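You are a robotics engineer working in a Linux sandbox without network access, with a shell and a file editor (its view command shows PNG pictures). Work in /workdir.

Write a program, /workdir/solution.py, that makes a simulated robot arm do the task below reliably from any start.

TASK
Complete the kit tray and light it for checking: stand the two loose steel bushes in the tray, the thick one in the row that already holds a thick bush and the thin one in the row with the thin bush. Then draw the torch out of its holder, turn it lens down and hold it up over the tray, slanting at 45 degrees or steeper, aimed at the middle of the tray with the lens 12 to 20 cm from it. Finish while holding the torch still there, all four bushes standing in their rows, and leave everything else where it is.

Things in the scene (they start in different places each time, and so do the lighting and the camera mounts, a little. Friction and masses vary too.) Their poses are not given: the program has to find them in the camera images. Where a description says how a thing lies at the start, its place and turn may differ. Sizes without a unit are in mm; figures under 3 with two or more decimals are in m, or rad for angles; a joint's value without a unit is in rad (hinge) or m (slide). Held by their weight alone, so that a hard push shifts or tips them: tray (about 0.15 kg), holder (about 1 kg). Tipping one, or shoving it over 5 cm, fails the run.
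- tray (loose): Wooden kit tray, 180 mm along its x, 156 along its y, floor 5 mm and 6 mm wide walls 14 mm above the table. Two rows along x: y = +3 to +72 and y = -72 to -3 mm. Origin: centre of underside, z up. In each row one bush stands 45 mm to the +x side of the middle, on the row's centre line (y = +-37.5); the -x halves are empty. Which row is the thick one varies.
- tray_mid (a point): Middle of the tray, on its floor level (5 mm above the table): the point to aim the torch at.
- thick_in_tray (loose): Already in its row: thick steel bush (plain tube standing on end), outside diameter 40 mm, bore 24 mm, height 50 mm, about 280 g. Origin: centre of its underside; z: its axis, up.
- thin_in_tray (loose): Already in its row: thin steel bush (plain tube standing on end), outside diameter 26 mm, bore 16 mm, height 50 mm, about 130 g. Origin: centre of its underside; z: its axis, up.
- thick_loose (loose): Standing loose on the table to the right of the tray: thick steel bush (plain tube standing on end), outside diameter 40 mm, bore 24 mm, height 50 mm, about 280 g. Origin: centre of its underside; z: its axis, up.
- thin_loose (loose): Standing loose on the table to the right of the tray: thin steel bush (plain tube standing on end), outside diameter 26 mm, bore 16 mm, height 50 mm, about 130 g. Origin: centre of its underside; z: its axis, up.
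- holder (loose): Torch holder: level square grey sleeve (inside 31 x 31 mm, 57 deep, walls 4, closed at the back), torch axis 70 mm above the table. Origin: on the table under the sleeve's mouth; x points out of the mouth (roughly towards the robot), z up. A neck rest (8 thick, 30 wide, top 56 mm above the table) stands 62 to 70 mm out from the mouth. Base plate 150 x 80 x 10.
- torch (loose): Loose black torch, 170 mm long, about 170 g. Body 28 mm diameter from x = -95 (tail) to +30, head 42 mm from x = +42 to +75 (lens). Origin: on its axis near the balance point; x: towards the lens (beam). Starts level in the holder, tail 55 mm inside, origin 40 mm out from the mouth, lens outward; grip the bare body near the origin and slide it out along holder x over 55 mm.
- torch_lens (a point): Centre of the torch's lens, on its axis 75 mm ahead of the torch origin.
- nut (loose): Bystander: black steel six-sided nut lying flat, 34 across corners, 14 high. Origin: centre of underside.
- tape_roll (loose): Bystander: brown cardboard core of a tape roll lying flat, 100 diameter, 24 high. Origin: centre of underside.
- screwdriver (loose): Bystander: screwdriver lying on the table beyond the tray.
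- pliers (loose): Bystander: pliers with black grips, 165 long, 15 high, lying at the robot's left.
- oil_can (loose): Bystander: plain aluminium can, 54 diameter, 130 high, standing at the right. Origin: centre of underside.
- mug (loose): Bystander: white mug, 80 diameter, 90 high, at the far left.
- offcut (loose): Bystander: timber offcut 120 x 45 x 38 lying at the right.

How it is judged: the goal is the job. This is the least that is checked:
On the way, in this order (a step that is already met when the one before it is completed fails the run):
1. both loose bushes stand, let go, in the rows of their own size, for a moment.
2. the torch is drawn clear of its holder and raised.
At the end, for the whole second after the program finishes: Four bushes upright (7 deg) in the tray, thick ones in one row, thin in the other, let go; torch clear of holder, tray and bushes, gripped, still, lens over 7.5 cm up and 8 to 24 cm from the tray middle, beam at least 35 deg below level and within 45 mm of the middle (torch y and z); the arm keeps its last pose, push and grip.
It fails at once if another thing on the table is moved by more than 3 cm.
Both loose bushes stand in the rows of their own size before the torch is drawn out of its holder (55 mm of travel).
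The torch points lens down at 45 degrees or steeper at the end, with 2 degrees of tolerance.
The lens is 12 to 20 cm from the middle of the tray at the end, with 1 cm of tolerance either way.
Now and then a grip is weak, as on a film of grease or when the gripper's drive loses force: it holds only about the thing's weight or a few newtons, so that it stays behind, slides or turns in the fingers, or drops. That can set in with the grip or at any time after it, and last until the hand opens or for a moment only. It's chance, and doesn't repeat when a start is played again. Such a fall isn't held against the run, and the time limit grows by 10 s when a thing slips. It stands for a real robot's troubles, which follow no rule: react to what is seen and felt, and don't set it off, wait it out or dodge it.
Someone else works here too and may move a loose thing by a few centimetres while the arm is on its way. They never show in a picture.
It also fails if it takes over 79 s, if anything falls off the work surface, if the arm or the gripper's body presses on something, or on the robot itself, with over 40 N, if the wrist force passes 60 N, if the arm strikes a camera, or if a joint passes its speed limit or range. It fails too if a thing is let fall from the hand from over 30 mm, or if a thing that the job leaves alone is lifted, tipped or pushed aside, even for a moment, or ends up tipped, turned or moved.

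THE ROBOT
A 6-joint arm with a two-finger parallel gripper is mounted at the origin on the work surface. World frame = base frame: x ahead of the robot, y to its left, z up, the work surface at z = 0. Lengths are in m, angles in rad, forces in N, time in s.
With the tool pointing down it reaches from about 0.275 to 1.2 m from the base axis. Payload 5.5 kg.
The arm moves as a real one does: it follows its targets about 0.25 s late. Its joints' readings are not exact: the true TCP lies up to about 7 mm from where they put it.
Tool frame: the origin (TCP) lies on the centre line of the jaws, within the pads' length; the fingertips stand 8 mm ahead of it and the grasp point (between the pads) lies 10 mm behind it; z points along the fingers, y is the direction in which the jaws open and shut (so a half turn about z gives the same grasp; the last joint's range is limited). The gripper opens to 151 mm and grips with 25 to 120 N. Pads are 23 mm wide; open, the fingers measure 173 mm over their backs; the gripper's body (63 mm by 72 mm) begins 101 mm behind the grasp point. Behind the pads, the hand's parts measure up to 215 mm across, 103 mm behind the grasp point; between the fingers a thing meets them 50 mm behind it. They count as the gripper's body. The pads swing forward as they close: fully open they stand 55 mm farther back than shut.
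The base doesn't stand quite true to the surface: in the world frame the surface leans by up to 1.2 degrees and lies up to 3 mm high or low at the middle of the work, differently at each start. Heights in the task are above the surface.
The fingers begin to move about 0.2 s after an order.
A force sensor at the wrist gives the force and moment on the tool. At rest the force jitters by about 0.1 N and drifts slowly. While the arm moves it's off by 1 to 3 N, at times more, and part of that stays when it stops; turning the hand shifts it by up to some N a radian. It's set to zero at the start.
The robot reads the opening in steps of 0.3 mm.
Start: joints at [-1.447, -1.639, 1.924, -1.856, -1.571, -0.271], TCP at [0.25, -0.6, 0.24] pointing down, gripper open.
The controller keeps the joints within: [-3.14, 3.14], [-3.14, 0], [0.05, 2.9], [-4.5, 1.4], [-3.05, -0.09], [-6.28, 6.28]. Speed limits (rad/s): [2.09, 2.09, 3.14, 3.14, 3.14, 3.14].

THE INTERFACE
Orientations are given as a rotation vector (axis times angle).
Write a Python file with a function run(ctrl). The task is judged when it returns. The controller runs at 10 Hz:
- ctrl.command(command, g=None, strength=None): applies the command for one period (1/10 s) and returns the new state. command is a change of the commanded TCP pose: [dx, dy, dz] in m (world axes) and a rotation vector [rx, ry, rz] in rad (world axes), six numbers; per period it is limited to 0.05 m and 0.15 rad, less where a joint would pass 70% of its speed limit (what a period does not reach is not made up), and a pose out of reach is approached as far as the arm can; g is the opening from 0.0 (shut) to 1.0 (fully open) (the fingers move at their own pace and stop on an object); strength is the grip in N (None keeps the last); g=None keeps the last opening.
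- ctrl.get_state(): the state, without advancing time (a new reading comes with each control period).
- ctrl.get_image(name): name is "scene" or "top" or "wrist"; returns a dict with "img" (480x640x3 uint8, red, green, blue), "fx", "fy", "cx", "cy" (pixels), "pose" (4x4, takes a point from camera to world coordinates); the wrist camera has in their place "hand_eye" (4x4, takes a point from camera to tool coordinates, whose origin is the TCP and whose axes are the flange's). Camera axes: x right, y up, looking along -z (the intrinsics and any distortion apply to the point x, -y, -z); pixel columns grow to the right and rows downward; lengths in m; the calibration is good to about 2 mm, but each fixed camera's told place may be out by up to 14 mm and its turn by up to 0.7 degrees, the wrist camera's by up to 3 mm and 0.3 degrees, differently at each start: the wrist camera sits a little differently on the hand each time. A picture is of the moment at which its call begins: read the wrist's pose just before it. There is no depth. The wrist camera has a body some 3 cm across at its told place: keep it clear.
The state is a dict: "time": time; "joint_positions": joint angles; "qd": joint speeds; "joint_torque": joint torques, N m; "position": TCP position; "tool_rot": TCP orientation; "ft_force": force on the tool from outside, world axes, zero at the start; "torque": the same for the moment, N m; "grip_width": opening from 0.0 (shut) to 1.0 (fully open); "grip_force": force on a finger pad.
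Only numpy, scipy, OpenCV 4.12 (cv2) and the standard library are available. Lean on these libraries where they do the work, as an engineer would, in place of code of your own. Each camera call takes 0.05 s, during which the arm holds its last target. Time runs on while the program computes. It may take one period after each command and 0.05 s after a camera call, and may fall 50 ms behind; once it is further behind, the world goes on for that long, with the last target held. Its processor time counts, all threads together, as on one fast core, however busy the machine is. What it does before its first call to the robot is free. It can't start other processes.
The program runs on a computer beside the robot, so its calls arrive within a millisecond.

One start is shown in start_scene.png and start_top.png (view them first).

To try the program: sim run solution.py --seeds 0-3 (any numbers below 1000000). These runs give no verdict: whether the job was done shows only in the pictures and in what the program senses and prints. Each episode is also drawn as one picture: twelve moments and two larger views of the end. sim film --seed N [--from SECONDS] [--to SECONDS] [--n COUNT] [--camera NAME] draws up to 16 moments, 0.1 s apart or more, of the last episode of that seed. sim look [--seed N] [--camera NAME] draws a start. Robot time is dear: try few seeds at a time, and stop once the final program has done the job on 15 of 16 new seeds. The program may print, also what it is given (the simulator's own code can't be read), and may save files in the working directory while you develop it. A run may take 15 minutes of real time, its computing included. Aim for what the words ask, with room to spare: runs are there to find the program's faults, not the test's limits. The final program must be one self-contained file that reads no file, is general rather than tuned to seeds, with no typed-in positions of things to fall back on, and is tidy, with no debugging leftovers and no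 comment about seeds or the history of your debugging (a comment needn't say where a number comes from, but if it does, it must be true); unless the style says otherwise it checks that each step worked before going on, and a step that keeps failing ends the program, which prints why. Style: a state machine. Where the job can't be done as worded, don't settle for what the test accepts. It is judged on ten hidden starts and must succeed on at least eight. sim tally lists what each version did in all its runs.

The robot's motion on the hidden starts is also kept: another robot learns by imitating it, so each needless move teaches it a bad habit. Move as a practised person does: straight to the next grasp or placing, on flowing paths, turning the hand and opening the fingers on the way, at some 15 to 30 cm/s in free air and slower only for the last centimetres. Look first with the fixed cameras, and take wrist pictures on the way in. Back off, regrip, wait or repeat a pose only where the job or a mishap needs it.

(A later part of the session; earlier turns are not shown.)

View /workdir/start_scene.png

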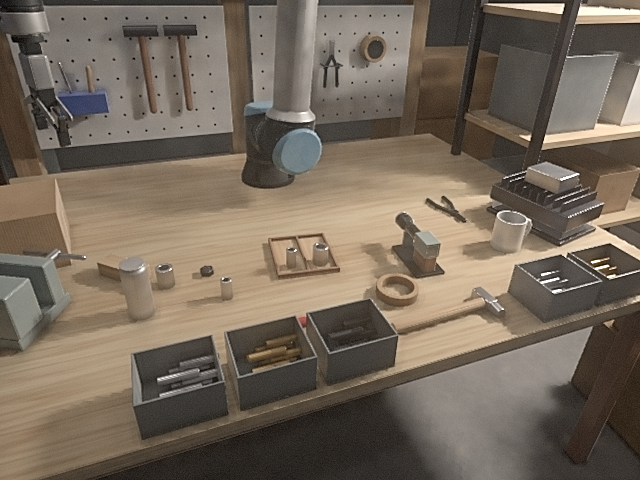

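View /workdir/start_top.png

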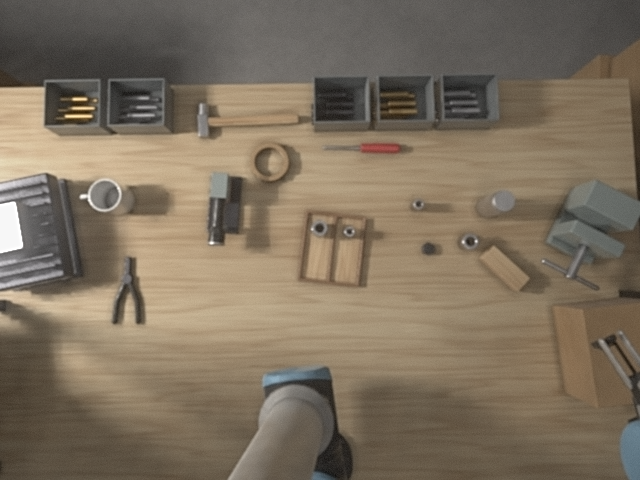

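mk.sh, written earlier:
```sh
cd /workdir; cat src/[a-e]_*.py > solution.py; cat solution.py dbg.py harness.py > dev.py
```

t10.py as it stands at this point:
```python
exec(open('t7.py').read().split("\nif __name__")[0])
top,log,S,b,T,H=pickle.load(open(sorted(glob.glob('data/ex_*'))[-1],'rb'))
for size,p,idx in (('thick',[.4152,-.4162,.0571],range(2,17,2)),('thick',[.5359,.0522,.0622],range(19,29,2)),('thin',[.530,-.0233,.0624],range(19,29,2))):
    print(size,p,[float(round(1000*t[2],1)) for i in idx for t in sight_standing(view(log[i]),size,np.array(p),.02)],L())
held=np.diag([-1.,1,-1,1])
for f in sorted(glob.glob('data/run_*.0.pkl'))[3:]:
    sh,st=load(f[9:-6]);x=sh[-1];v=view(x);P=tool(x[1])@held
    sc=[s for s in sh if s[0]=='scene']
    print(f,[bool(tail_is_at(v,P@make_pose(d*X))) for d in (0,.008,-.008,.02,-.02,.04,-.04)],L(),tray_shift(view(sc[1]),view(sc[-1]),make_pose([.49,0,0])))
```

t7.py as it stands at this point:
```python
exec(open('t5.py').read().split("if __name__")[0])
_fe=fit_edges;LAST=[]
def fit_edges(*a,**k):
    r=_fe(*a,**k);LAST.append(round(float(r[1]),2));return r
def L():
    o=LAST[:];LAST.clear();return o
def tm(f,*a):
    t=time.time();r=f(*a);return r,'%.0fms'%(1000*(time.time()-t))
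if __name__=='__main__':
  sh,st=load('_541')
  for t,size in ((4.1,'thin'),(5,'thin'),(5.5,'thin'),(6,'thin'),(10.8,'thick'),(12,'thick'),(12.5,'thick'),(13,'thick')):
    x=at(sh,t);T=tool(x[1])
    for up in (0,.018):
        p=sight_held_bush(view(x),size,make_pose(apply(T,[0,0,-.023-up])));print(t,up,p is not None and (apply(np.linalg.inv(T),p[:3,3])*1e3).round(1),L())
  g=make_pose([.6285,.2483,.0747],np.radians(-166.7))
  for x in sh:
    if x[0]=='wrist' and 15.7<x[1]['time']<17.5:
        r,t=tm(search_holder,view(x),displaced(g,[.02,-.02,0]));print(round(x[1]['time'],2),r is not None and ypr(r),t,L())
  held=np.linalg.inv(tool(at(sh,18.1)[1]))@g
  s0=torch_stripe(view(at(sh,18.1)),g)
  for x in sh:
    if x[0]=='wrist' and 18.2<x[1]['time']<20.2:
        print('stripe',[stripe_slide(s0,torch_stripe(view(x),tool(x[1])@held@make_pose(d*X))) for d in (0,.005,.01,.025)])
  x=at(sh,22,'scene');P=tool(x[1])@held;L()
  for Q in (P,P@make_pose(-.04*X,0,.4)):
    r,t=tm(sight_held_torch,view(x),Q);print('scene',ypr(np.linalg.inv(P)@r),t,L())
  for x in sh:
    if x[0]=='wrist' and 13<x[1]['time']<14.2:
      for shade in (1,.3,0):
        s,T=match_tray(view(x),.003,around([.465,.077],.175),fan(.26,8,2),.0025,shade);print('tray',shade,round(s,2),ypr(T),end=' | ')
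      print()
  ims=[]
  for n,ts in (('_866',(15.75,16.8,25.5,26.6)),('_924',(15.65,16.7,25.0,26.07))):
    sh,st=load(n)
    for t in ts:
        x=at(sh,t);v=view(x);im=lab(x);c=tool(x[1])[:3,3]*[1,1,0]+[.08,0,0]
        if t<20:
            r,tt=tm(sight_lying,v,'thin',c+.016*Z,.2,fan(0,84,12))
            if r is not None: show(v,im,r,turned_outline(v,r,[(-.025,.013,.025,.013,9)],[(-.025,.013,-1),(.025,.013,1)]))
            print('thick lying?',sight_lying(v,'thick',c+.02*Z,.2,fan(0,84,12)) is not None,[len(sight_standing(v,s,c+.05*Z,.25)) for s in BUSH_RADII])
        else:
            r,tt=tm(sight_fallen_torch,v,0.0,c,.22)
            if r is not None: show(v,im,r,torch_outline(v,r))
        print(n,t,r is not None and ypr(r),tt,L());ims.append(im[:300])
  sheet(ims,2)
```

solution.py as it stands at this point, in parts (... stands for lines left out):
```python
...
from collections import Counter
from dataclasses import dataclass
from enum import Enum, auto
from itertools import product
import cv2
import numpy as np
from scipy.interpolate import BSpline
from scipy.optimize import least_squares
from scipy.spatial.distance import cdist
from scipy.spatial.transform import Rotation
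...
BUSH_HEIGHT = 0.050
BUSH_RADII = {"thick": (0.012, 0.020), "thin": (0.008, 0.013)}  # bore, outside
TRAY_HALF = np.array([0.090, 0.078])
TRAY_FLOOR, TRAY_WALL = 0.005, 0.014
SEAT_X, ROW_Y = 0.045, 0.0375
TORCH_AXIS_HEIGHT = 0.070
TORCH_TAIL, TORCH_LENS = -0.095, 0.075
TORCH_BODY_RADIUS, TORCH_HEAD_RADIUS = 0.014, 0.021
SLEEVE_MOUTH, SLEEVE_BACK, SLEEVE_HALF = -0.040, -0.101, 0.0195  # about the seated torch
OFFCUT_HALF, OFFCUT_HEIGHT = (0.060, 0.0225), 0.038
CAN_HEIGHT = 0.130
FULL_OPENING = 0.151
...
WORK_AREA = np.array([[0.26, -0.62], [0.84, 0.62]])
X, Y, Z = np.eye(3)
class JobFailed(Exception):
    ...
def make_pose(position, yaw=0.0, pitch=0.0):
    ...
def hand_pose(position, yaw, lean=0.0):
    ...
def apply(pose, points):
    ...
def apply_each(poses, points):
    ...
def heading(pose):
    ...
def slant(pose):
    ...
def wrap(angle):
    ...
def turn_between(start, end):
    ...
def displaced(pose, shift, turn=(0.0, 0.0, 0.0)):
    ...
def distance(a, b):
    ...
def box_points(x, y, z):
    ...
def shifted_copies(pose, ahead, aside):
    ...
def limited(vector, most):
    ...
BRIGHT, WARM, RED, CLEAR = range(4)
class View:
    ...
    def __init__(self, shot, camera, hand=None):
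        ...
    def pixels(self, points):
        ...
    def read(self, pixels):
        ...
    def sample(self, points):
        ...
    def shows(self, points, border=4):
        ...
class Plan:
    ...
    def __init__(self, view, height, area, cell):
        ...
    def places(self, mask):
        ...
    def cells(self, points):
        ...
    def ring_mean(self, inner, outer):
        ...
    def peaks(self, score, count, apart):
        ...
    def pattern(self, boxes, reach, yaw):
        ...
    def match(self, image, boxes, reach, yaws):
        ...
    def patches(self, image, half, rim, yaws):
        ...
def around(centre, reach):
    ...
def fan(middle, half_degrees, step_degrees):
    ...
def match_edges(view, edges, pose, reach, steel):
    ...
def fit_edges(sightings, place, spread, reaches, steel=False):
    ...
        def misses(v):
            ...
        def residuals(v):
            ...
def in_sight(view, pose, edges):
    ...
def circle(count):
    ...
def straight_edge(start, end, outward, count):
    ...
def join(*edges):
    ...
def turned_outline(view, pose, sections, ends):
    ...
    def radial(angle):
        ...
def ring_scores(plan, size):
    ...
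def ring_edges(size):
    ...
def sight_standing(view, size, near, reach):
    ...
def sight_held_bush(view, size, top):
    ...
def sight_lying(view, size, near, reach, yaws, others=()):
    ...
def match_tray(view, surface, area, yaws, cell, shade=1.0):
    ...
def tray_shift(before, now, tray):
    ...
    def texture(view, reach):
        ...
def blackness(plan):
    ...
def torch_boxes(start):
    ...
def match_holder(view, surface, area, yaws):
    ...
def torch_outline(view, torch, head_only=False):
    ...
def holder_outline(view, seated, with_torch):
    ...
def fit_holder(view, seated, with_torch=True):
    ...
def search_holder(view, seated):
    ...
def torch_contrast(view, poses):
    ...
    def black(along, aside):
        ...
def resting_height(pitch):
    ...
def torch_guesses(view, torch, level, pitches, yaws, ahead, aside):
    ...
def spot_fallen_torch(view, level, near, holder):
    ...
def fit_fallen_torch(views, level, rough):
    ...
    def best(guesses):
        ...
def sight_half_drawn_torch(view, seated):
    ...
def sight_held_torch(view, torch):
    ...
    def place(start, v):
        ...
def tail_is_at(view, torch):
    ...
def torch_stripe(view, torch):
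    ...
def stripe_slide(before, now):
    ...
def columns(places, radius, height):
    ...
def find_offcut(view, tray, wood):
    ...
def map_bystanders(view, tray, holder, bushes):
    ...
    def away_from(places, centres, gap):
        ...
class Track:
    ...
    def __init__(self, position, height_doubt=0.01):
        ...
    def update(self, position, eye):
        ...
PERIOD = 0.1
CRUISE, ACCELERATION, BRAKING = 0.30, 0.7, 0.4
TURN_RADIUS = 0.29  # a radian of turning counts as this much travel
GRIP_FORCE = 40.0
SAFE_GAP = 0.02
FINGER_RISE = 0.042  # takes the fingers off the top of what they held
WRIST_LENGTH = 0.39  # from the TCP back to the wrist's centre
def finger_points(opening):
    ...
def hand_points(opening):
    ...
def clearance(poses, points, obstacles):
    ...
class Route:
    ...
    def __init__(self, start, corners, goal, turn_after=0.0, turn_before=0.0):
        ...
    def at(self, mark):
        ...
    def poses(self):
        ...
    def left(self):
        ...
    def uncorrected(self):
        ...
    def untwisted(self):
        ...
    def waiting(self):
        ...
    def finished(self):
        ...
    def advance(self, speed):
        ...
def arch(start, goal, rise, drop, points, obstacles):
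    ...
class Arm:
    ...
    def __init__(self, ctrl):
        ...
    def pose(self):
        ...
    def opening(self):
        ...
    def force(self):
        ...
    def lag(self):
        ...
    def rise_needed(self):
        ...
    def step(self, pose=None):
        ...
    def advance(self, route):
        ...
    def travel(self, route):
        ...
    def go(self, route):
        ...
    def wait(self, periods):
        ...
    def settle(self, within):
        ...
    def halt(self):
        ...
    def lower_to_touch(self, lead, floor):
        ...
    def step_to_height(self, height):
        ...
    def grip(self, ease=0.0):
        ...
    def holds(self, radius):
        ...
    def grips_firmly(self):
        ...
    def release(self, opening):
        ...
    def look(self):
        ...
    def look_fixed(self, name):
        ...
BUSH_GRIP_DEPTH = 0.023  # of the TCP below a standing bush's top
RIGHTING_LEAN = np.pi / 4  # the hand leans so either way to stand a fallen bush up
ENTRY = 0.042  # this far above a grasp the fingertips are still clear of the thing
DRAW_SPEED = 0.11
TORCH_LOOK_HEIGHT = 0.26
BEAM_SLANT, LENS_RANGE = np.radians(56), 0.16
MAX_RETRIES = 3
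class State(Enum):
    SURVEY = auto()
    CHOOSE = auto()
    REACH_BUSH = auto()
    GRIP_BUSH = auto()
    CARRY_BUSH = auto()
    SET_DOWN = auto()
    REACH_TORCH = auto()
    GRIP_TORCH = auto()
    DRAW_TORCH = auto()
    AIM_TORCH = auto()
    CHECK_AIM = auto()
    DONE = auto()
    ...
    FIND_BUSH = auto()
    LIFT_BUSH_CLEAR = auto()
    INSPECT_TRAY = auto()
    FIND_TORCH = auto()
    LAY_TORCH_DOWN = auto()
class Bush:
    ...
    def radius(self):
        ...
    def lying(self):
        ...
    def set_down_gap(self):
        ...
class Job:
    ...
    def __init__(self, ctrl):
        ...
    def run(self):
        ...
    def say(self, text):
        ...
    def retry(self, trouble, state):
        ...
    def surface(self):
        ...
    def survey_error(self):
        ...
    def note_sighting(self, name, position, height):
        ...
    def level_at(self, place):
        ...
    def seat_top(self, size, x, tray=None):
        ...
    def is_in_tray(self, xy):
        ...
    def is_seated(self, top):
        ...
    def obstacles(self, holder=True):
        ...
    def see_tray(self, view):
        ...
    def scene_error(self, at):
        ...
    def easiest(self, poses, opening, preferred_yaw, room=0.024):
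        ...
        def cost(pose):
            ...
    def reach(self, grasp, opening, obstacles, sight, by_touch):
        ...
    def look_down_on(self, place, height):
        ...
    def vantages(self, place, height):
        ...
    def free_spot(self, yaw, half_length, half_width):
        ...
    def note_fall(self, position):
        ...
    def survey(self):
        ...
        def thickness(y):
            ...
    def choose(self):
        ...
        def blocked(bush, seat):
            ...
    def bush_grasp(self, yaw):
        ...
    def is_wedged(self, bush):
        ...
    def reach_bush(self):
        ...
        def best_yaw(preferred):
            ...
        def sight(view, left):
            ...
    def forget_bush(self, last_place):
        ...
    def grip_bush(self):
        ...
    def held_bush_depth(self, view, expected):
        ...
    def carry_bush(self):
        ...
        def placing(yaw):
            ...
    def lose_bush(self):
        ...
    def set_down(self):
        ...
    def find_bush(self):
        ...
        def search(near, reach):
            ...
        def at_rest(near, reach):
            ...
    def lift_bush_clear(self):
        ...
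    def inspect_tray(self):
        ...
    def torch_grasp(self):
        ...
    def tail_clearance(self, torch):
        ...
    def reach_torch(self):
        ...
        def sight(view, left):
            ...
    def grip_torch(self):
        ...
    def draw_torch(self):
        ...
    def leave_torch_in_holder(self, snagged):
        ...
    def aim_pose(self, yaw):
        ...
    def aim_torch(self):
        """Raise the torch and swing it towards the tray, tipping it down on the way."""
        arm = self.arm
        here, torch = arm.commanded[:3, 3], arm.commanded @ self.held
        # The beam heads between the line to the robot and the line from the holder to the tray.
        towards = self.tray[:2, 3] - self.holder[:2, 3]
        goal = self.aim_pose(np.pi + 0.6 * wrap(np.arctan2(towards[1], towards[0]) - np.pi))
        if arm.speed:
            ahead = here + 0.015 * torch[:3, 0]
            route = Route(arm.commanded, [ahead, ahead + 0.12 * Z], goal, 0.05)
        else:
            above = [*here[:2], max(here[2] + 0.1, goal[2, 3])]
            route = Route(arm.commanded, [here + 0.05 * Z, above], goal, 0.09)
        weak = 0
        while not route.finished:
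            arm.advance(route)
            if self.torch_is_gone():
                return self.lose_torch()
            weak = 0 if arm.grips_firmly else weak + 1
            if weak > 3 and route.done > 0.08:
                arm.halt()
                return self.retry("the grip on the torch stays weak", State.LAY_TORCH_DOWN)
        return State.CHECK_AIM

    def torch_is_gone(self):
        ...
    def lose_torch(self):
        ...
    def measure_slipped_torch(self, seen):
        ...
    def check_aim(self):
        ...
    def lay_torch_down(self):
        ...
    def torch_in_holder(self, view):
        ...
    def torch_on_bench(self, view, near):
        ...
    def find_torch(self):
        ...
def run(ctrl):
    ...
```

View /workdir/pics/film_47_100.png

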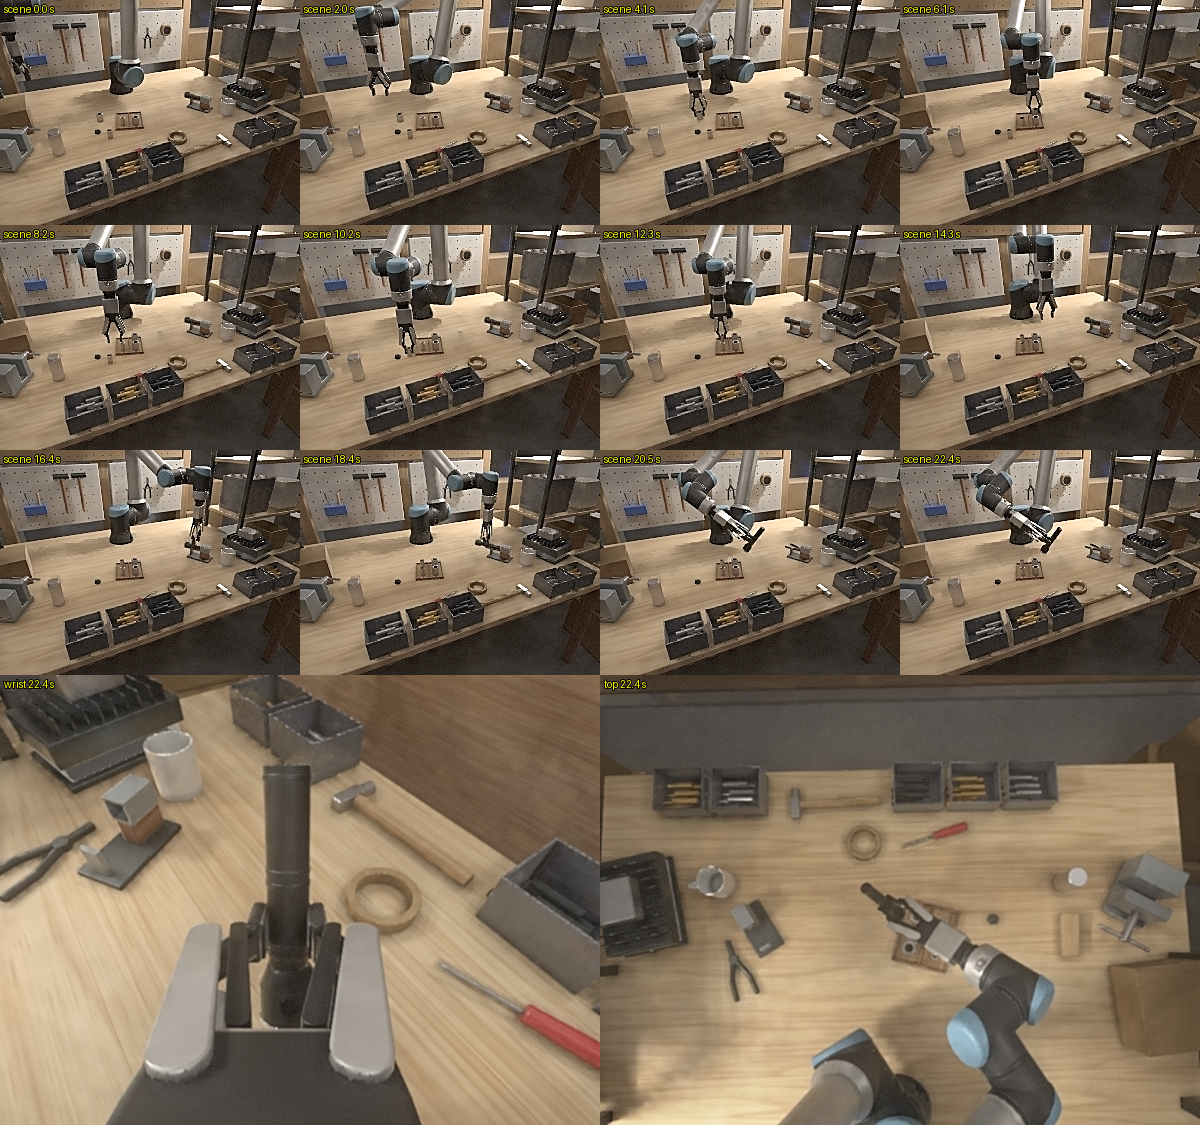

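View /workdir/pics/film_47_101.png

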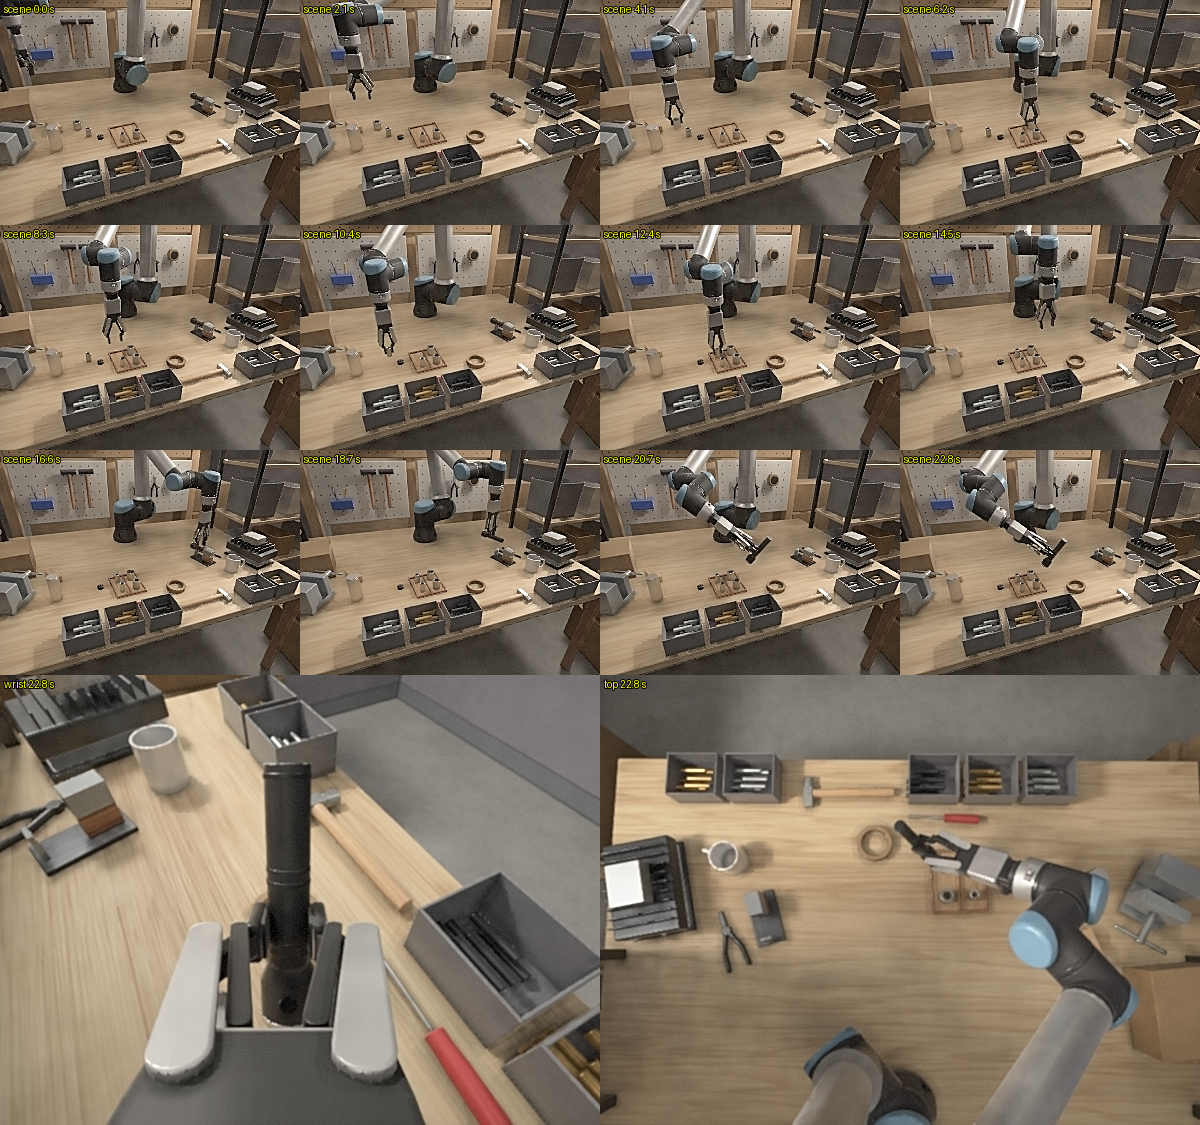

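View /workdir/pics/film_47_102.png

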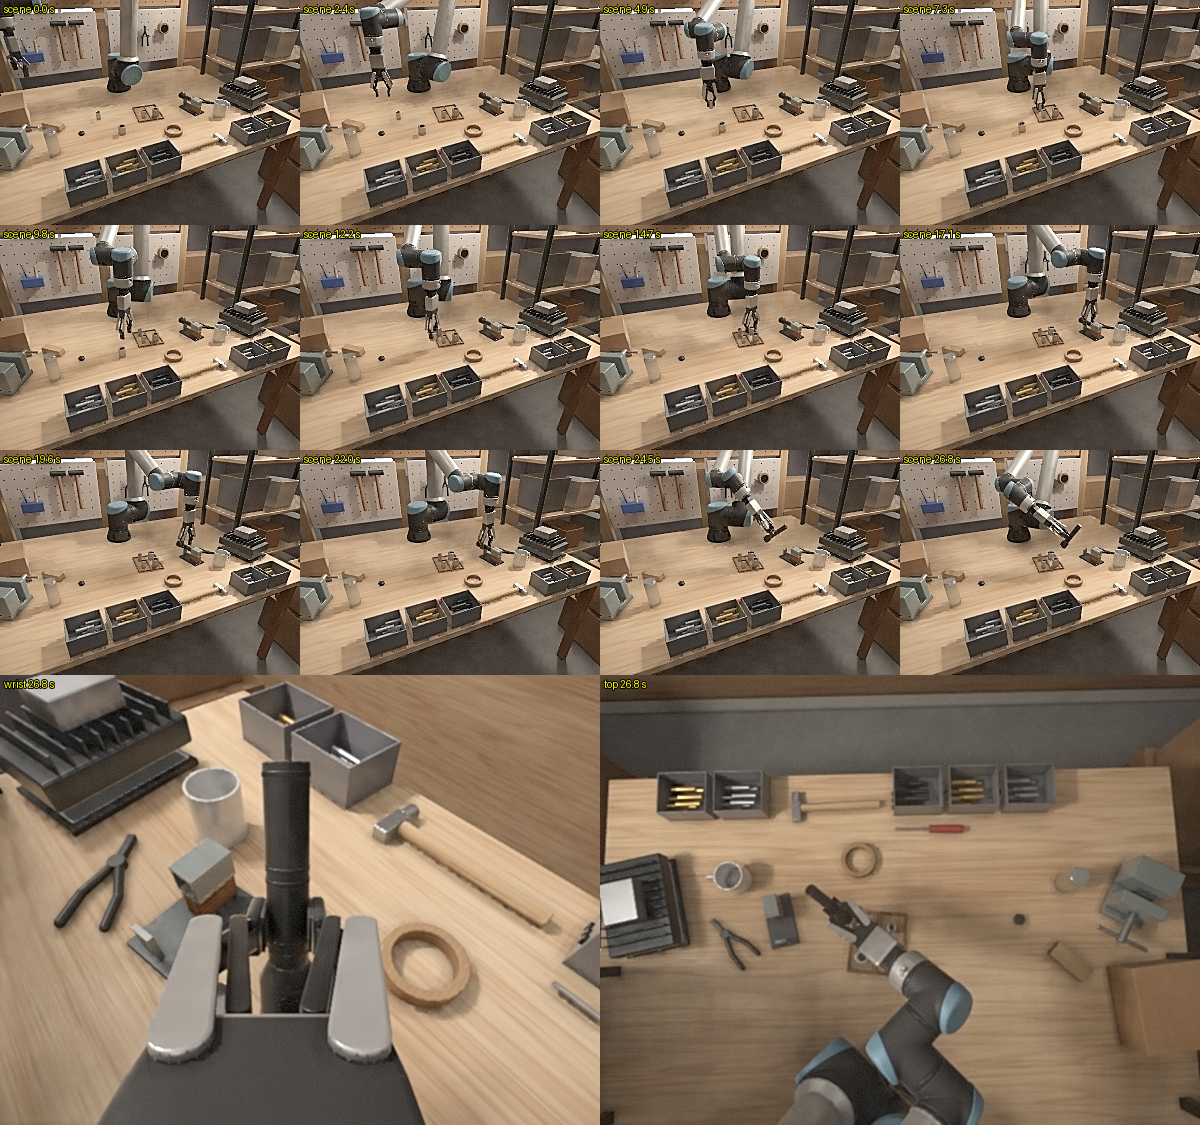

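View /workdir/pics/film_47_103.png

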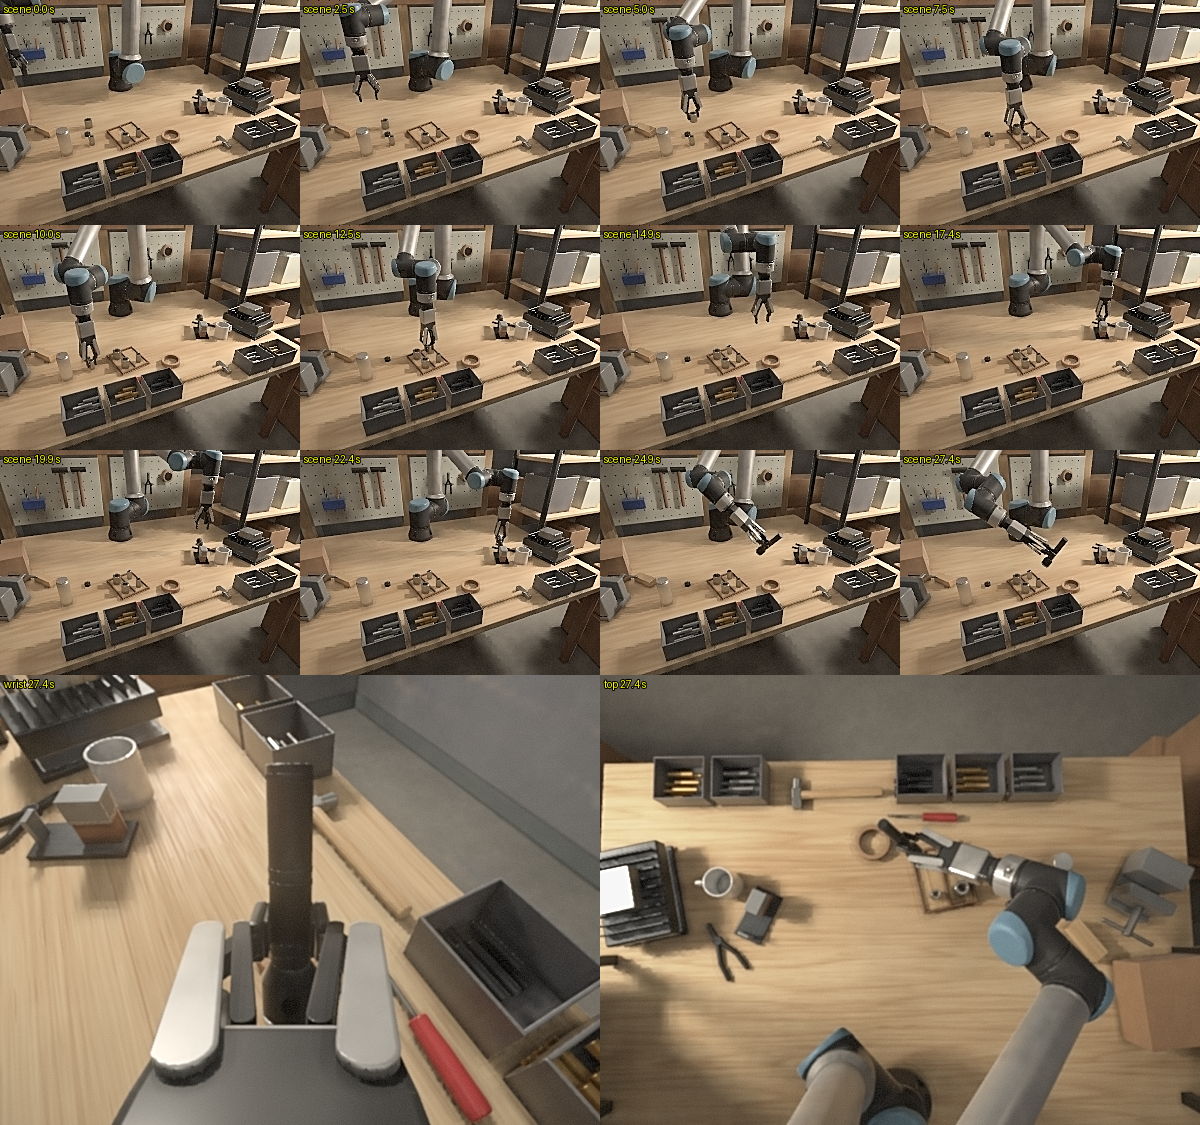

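```bash
cd /workdir && cat > t15.py <<'E'
exec(open('lib.py').read())
import os
seen=set()
for f in sorted(glob.glob('data/run_*.0.pkl')):
    key=f.split('_')[-1]
    if key in seen: continue
    seen.add(key)
    a,st=pickle.load(open(f,'rb'))
    x=[s for s in a if s[0]=='top']
    if not x: continue
    n,s,im=x[0];v=View({**im,'img':cv2.imdecode(im['img'],1)},im['pose'])
    _,tray=match_tray(v,0.0,WORK_AREA*[1,.65],fan(0.,44,4),.003)
    _,h=match_holder(v,0.,np.array([[WORK_AREA[0, 0], 0.0], WORK_AREA[1] + 0.04]),fan(np.pi,48,4))
    t=tray[:2,3]-h[:2,3];yaw=np.pi+.6*wrap(np.arctan2(t[1],t[0])-np.pi)
    P=make_pose(tray[:3,3]+.005*Z,yaw,BEAM_SLANT)@make_pose(-.235*X)@hand_pose(np.zeros(3),np.pi)
    w=apply(P,-WRIST_LENGTH*Z)
    q=np.array([s[2]['joint_positions'] for s in st])
    print(key,tray[:2,3].round(2),h[:2,3].round(2),round(np.degrees(yaw)),'wrist r %.3f'%np.hypot(*w[:2]),'max elbow %.2f last %.2f'%(q[:,2].max(),q[-1,2]))
E
python3 t15.py
```

```text
541.0.pkl [0.45 0.09] [0.61 0.27] 208 wrist r 0.280 max elbow 2.75 last 2.75
924.0.pkl [ 0.55 -0.01] [0.52 0.41] 236 wrist r 0.468 max elbow 2.32 last 2.09
866.0.pkl [ 0.49 -0.12] [0.5  0.37] 233 wrist r 0.468 max elbow 2.44 last 2.17
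863.0.pkl [0.57 0.07] [0.58 0.32] 232 wrist r 0.458 max elbow 2.50 last 2.47
947.0.pkl [ 0.5  -0.02] [0.54 0.26] 229 wrist r 0.406 max elbow 2.53 last 2.50
510.0.pkl [ 0.55 -0.11] [0.55 0.4 ] 234 wrist r 0.505 max elbow 2.48 last 2.34
840.0.pkl [ 0.55 -0.16] [0.56 0.3 ] 234 wrist r 0.541 max elbow 2.50 last 2.27
946.0.pkl [ 0.43 -0.13] [0.51 0.26] 227 wrist r 0.407 max elbow 2.54 last 2.45
219.0.pkl [0.47 0.07] [0.52 0.41] 229 wrist r 0.354 max elbow 2.62 last 2.61
186.0.pkl [0.46 0.04] [0.57 0.35] 223 wrist r 0.332 max elbow 2.64 last 2.64
885.0.pkl [ 0.43 -0.03] [0.64 0.25] 212 wrist r 0.296 max elbow 2.66 last 2.65
293.0.pkl [ 0.43 -0.05] [0.52 0.36] 226 wrist r 0.344 max elbow 2.76 last 2.19
235.0.pkl [ 0.46 -0.05] [0.51 0.32] 229 wrist r 0.387 max elbow 2.54 last 2.26
625.0.pkl [ 0.5  -0.08] [0.49 0.24] 235 wrist r 0.458 max elbow 2.44 last 2.26
758.0.pkl [ 0.51 -0.01] [0.58 0.32] 226 wrist r 0.403 max elbow 2.67 last 2.56
330.0.pkl [ 0.57 -0.08] [0.6  0.25] 231 wrist r 0.502 max elbow 2.45 last 2.39
876.0.pkl [ 0.47 -0.03] [0.58 0.29] 222 wrist r 0.370 max elbow 2.62 last 2.57
```

```bash
cd /workdir && python3 - <<'E'
p='src/e_job.py';s=open(p).read()
a='''        goal = self.aim_pose(np.pi + 0.6 * wrap(np.arctan2(towards[1], towards[0]) - np.pi))
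'''
b='''        beam = np.pi + 0.6 * wrap(np.arctan2(towards[1], towards[0]) - np.pi)
        goal = self.easiest([self.aim_pose(yaw) for yaw in fan(beam, 40, 5)], arm.opening,
                            beam - np.pi)
'''
assert a in s
s=s.replace(a,b)
open(p,'w').write(s)
E
sh mk.sh; cat > t16.py <<'E'
exec(open('lib.py').read())
class C:
    def get_state(s): return dict(position=np.array([.5,.3,.07]),tool_rot=Rotation.from_matrix(hand_pose([0,0,0],.2)[:3,:3]).as_rotvec(),grip_width=.17,time=0)
for t,h in (((.42,.1),(.64,.25)),((.45,.09),(.61,.27)),((.55,-.16),(.56,.3)),((.6,-.16),(.45,.3)),((.42,0),(.5,.4))):
    j=Job(C());j.tray=make_pose([*t,0]);j.holder=make_pose([*h,.07],np.pi);j.rows={'thick':ROW_Y,'thin':-ROW_Y};j.bystanders=np.zeros((0,4));j.held=np.linalg.inv(hand_pose(np.zeros(3),np.pi))
    tw=np.subtract(t,h);beam=np.pi+.6*wrap(np.arctan2(tw[1],tw[0])-np.pi)
    g=j.easiest([j.aim_pose(y) for y in fan(beam,40,5)],.025,beam-np.pi)
    print(t,h,round(np.degrees(beam)),round(np.degrees(heading(g@j.held))%360),np.hypot(*apply(g,-WRIST_LENGTH*Z)[:2]).round(3))
E
python3 t16.py; md5sum solution.py; sim run solution.py --seeds 200-203 | grep -v "GRIP_\|CARRY\|SURVEY\|DRAW_\|AIM\|printed\|REACH_\|SET_"
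```

```text
(0.42, 0.1) (0.64, 0.25) 201 241 0.333
(0.45, 0.09) (0.61, 0.27) 209 234 0.344
(0.55, -0.16) (0.56, 0.3) 233 233 0.537
(0.6, -0.16) (0.45, 0.3) 245 245 0.617
(0.42, 0) (0.5, 0.4) 227 232 0.338
6be595f82cf6cefff519c399079e710b  solution.py
seed 200: ran (23.15 s, 0.15 s of it while the program computed)
  peaks (forces smoothed over 0.04 s; joint_speed as a share of its limit): {'wrist_N': 24.15, 'joint_speed': 0.52}
     21.8 s  slant 56 deg, lens 16.0 cm from the tray's middle, beam 1 mm off it
     21.8 s  DONE
seed 201: ran (22.57 s, 0.17 s of it while the program computed)
  peaks (forces smoothed over 0.04 s; joint_speed as a share of its limit): {'wrist_N': 14.88, 'joint_speed': 0.44}
     21.2 s  slant 56 deg, lens 16.0 cm from the tray's middle, beam 0 mm off it
     21.2 s  DONE
seed 202: ran (43.16 s, 0.41 s of it while the program computed)
  peaks (forces smoothed over 0.04 s; joint_speed as a share of its limit): {'wrist_N': 23.05, 'joint_speed': 0.6}
     18.1 s  the torch stayed behind in its holder
     18.1 s  FIND_TORCH
     25.5 s  the torch creeps in the fingers
     25.5 s  LAY_TORCH_DOWN
     31.0 s  FIND_TORCH
     41.8 s  slant 56 deg, lens 16.0 cm from the tray's middle, beam 1 mm off it
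     41.8 s  DONE
seed 203: ran (21.78 s, 0.18 s of it while the program computed)
  peaks (forces smoothed over 0.04 s; joint_speed as a share of its limit): {'wrist_N': 24.3, 'joint_speed': 0.5}; upsets: ['thick_loose was moved 23 mm at 3.0 s']
     20.4 s  slant 56 deg, lens 16.0 cm from the tray's middle, beam 1 mm off it
     20.4 s  DONE
seed 200 drawn, picture: /workdir/pics/film_51_200.png
seed 201 drawn, picture: /workdir/pics/film_51_201.png
seed 202 drawn, picture: /workdir/pics/film_51_202.png
seed 203 drawn, picture: /workdir/pics/film_51_203.png
4 run
```

View /workdir/pics/film_51_202.png

```bash
cd /workdir && sim film --seed 202 --from 17 --to 26 --n 16 --camera wrist
```

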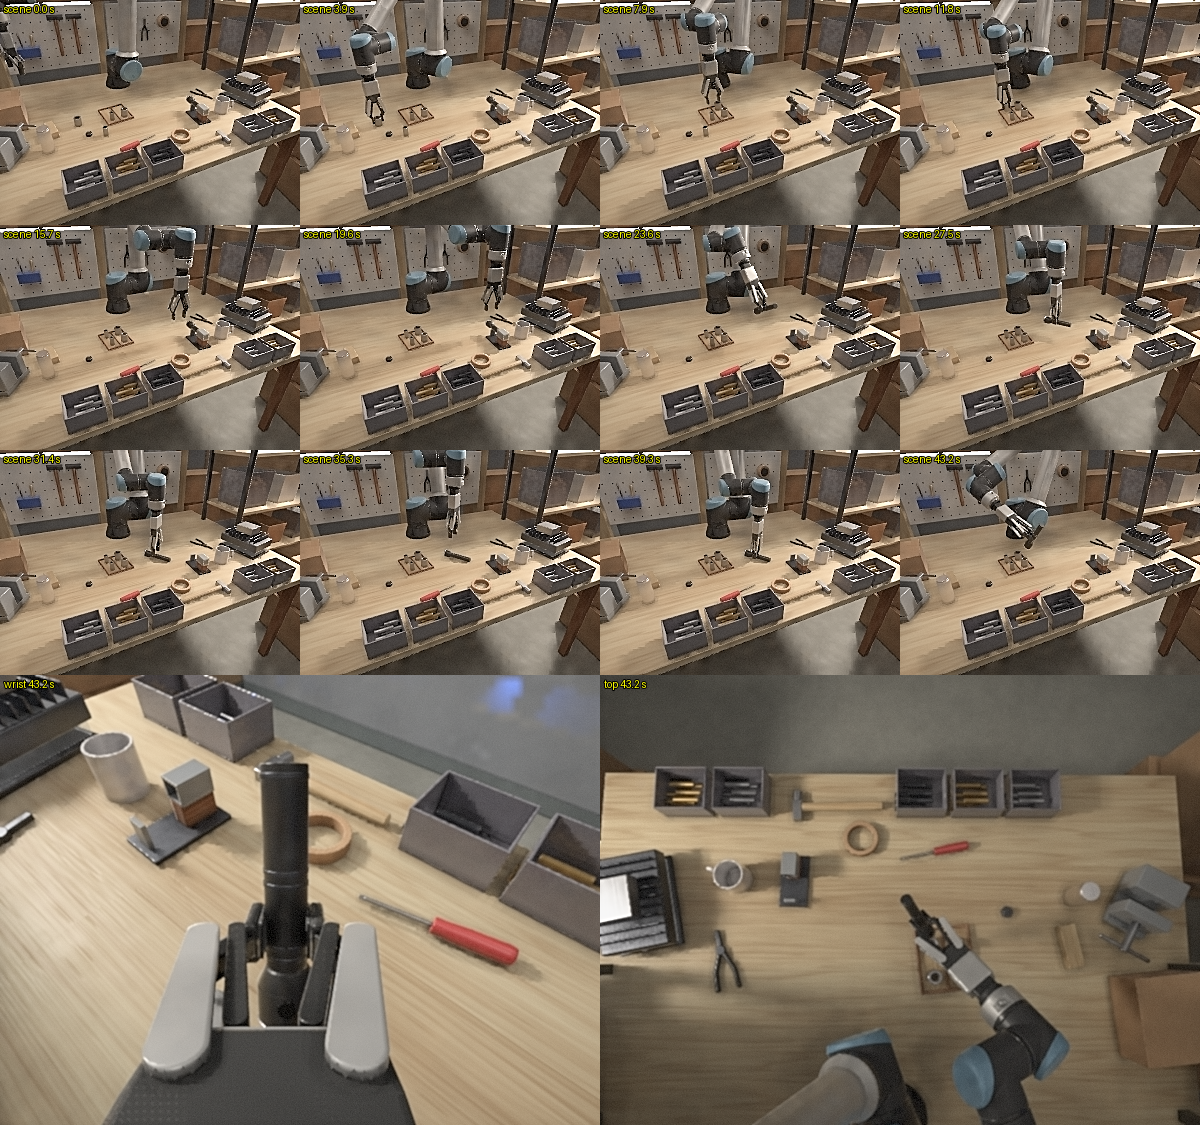

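```text
picture: /workdir/pics/part_1_202.png
```

View /workdir/pics/part_1_202.png

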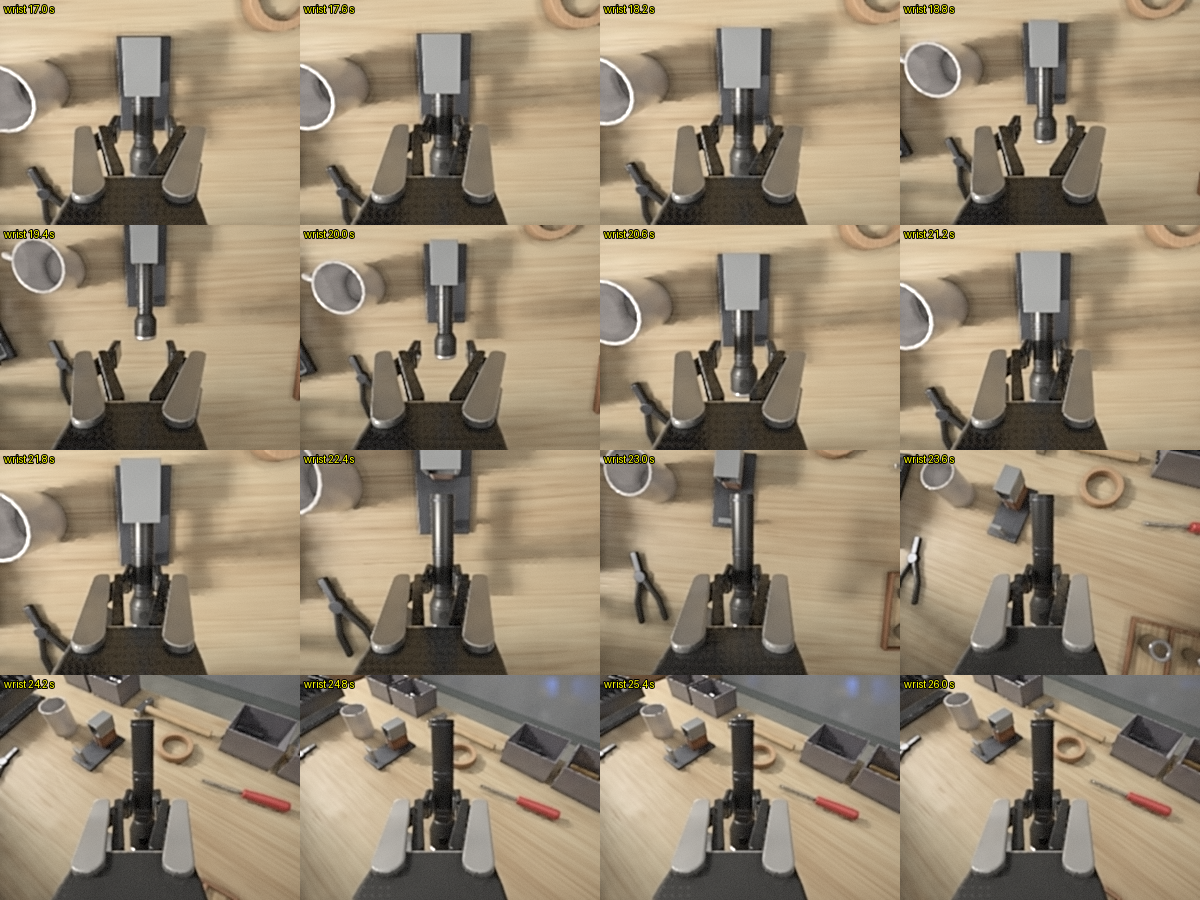

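```bash
cd /workdir && cat lay.py; sim run dev.py --seeds 202 | grep -v "GRIP_\|CARRY\|SURVEY\|printed\|REACH_\|SET_"; cat > t17.py <<'E'
exec(open('t7.py').read().split("\nif __name__")[0])
out=[]
for f in sorted(glob.glob('data/run_*.0.pkl')):
    n=f[9:-6];sh,st=load(n)
    w=[x for x in sh if x[0]=='wrist' and tool(x[1])[2,2]>-.8 and .15<x[1]['grip_width']<.19 and x[1]['position'][2]>.15]
    sc=[x for x in sh if x[0]=='scene' and tool(x[1])[2,2]>-.8 and .15<x[1]['grip_width']<.19 and x[1]['position'][2]>.15]
    if w: out.append((n,w,sc))
pickle.dump(out,open('aim.pkl','wb'))
ims=[cv2.putText(w[0][2]['img'][60:420,200:420].copy(),n[-7:],(0,20),0,.7,(255,255,0),2) for n,w,sc in out]
sheet(ims,8);print([(n,len(w),len(sc)) for n,w,sc in out])
E
python3 t17.py
```

View /workdir/z.png

```text

class Job(Job):
    def torch_grasp(s):
        g=super().torch_grasp()
        return g@make_pose([0.006,0,0],0,0.12) if s.torch_seated else g
    def grip_torch(s):
        first=s.torch_seated; r=super().grip_torch()
        if first: s.held=np.diag([-1.,1,-1,1])
        return r
    def check_aim(s):
        r=super().check_aim()
        if r is State.DONE and 'lay' not in s.used: s.used.add('lay'); return State.LAY_TORCH_DOWN
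        return r
seed 202: ran (22.66 s, 0.21 s of it while the program computed)
  peaks (forces smoothed over 0.04 s; joint_speed as a share of its limit): {'wrist_N': 23.08, 'joint_speed': 0.6}
          contact -0.2 mm from estimate, F 9.5; tray z -0.1; yaw 8
          contact -2.0 mm from estimate, F 13.6; tray z -0.0; yaw 6
          levels {'thick': -1.4, 'tray': -0.0, 'thin': -2.1, 'holder': 3.1} skew -0.6 width 25.1 [-1.4 -0.1  6.5]
     17.3 s  DRAW_TORCH
     18.2 s  AIM_TORCH
     20.5 s  CHECK_AIM
     21.1 s  slant 56 deg, lens 16.0 cm from the tray's middle, beam 1 mm off it
     21.1 s  DONE
    log data/run_1799217024_679
seed 202 drawn, picture: /workdir/pics/film_52_202.png
1 run
[('1799213971_541', 5, 2), ('1799214866_924', 1, 3), ('1799214869_863', 1, 3), ('1799214883_866', 1, 3), ('1799214885_947', 1, 3), ('1799215052_510', 1, 3), ('1799215067_840', 1, 3), ('1799215079_946', 1, 3), ('1799215099_219', 1, 3), ('1799215120_186', 1, 3), ('1799215207_885', 2, 2), ('1799215865_293', 1, 3), ('1799215912_235', 2, 2), ('1799216162_758', 2, 5), ('1799216454_885', 3, 6), ('1799216664_330', 2, 2), ('1799216682_876', 2, 2), ('1799217024_679', 2, 2)]
```

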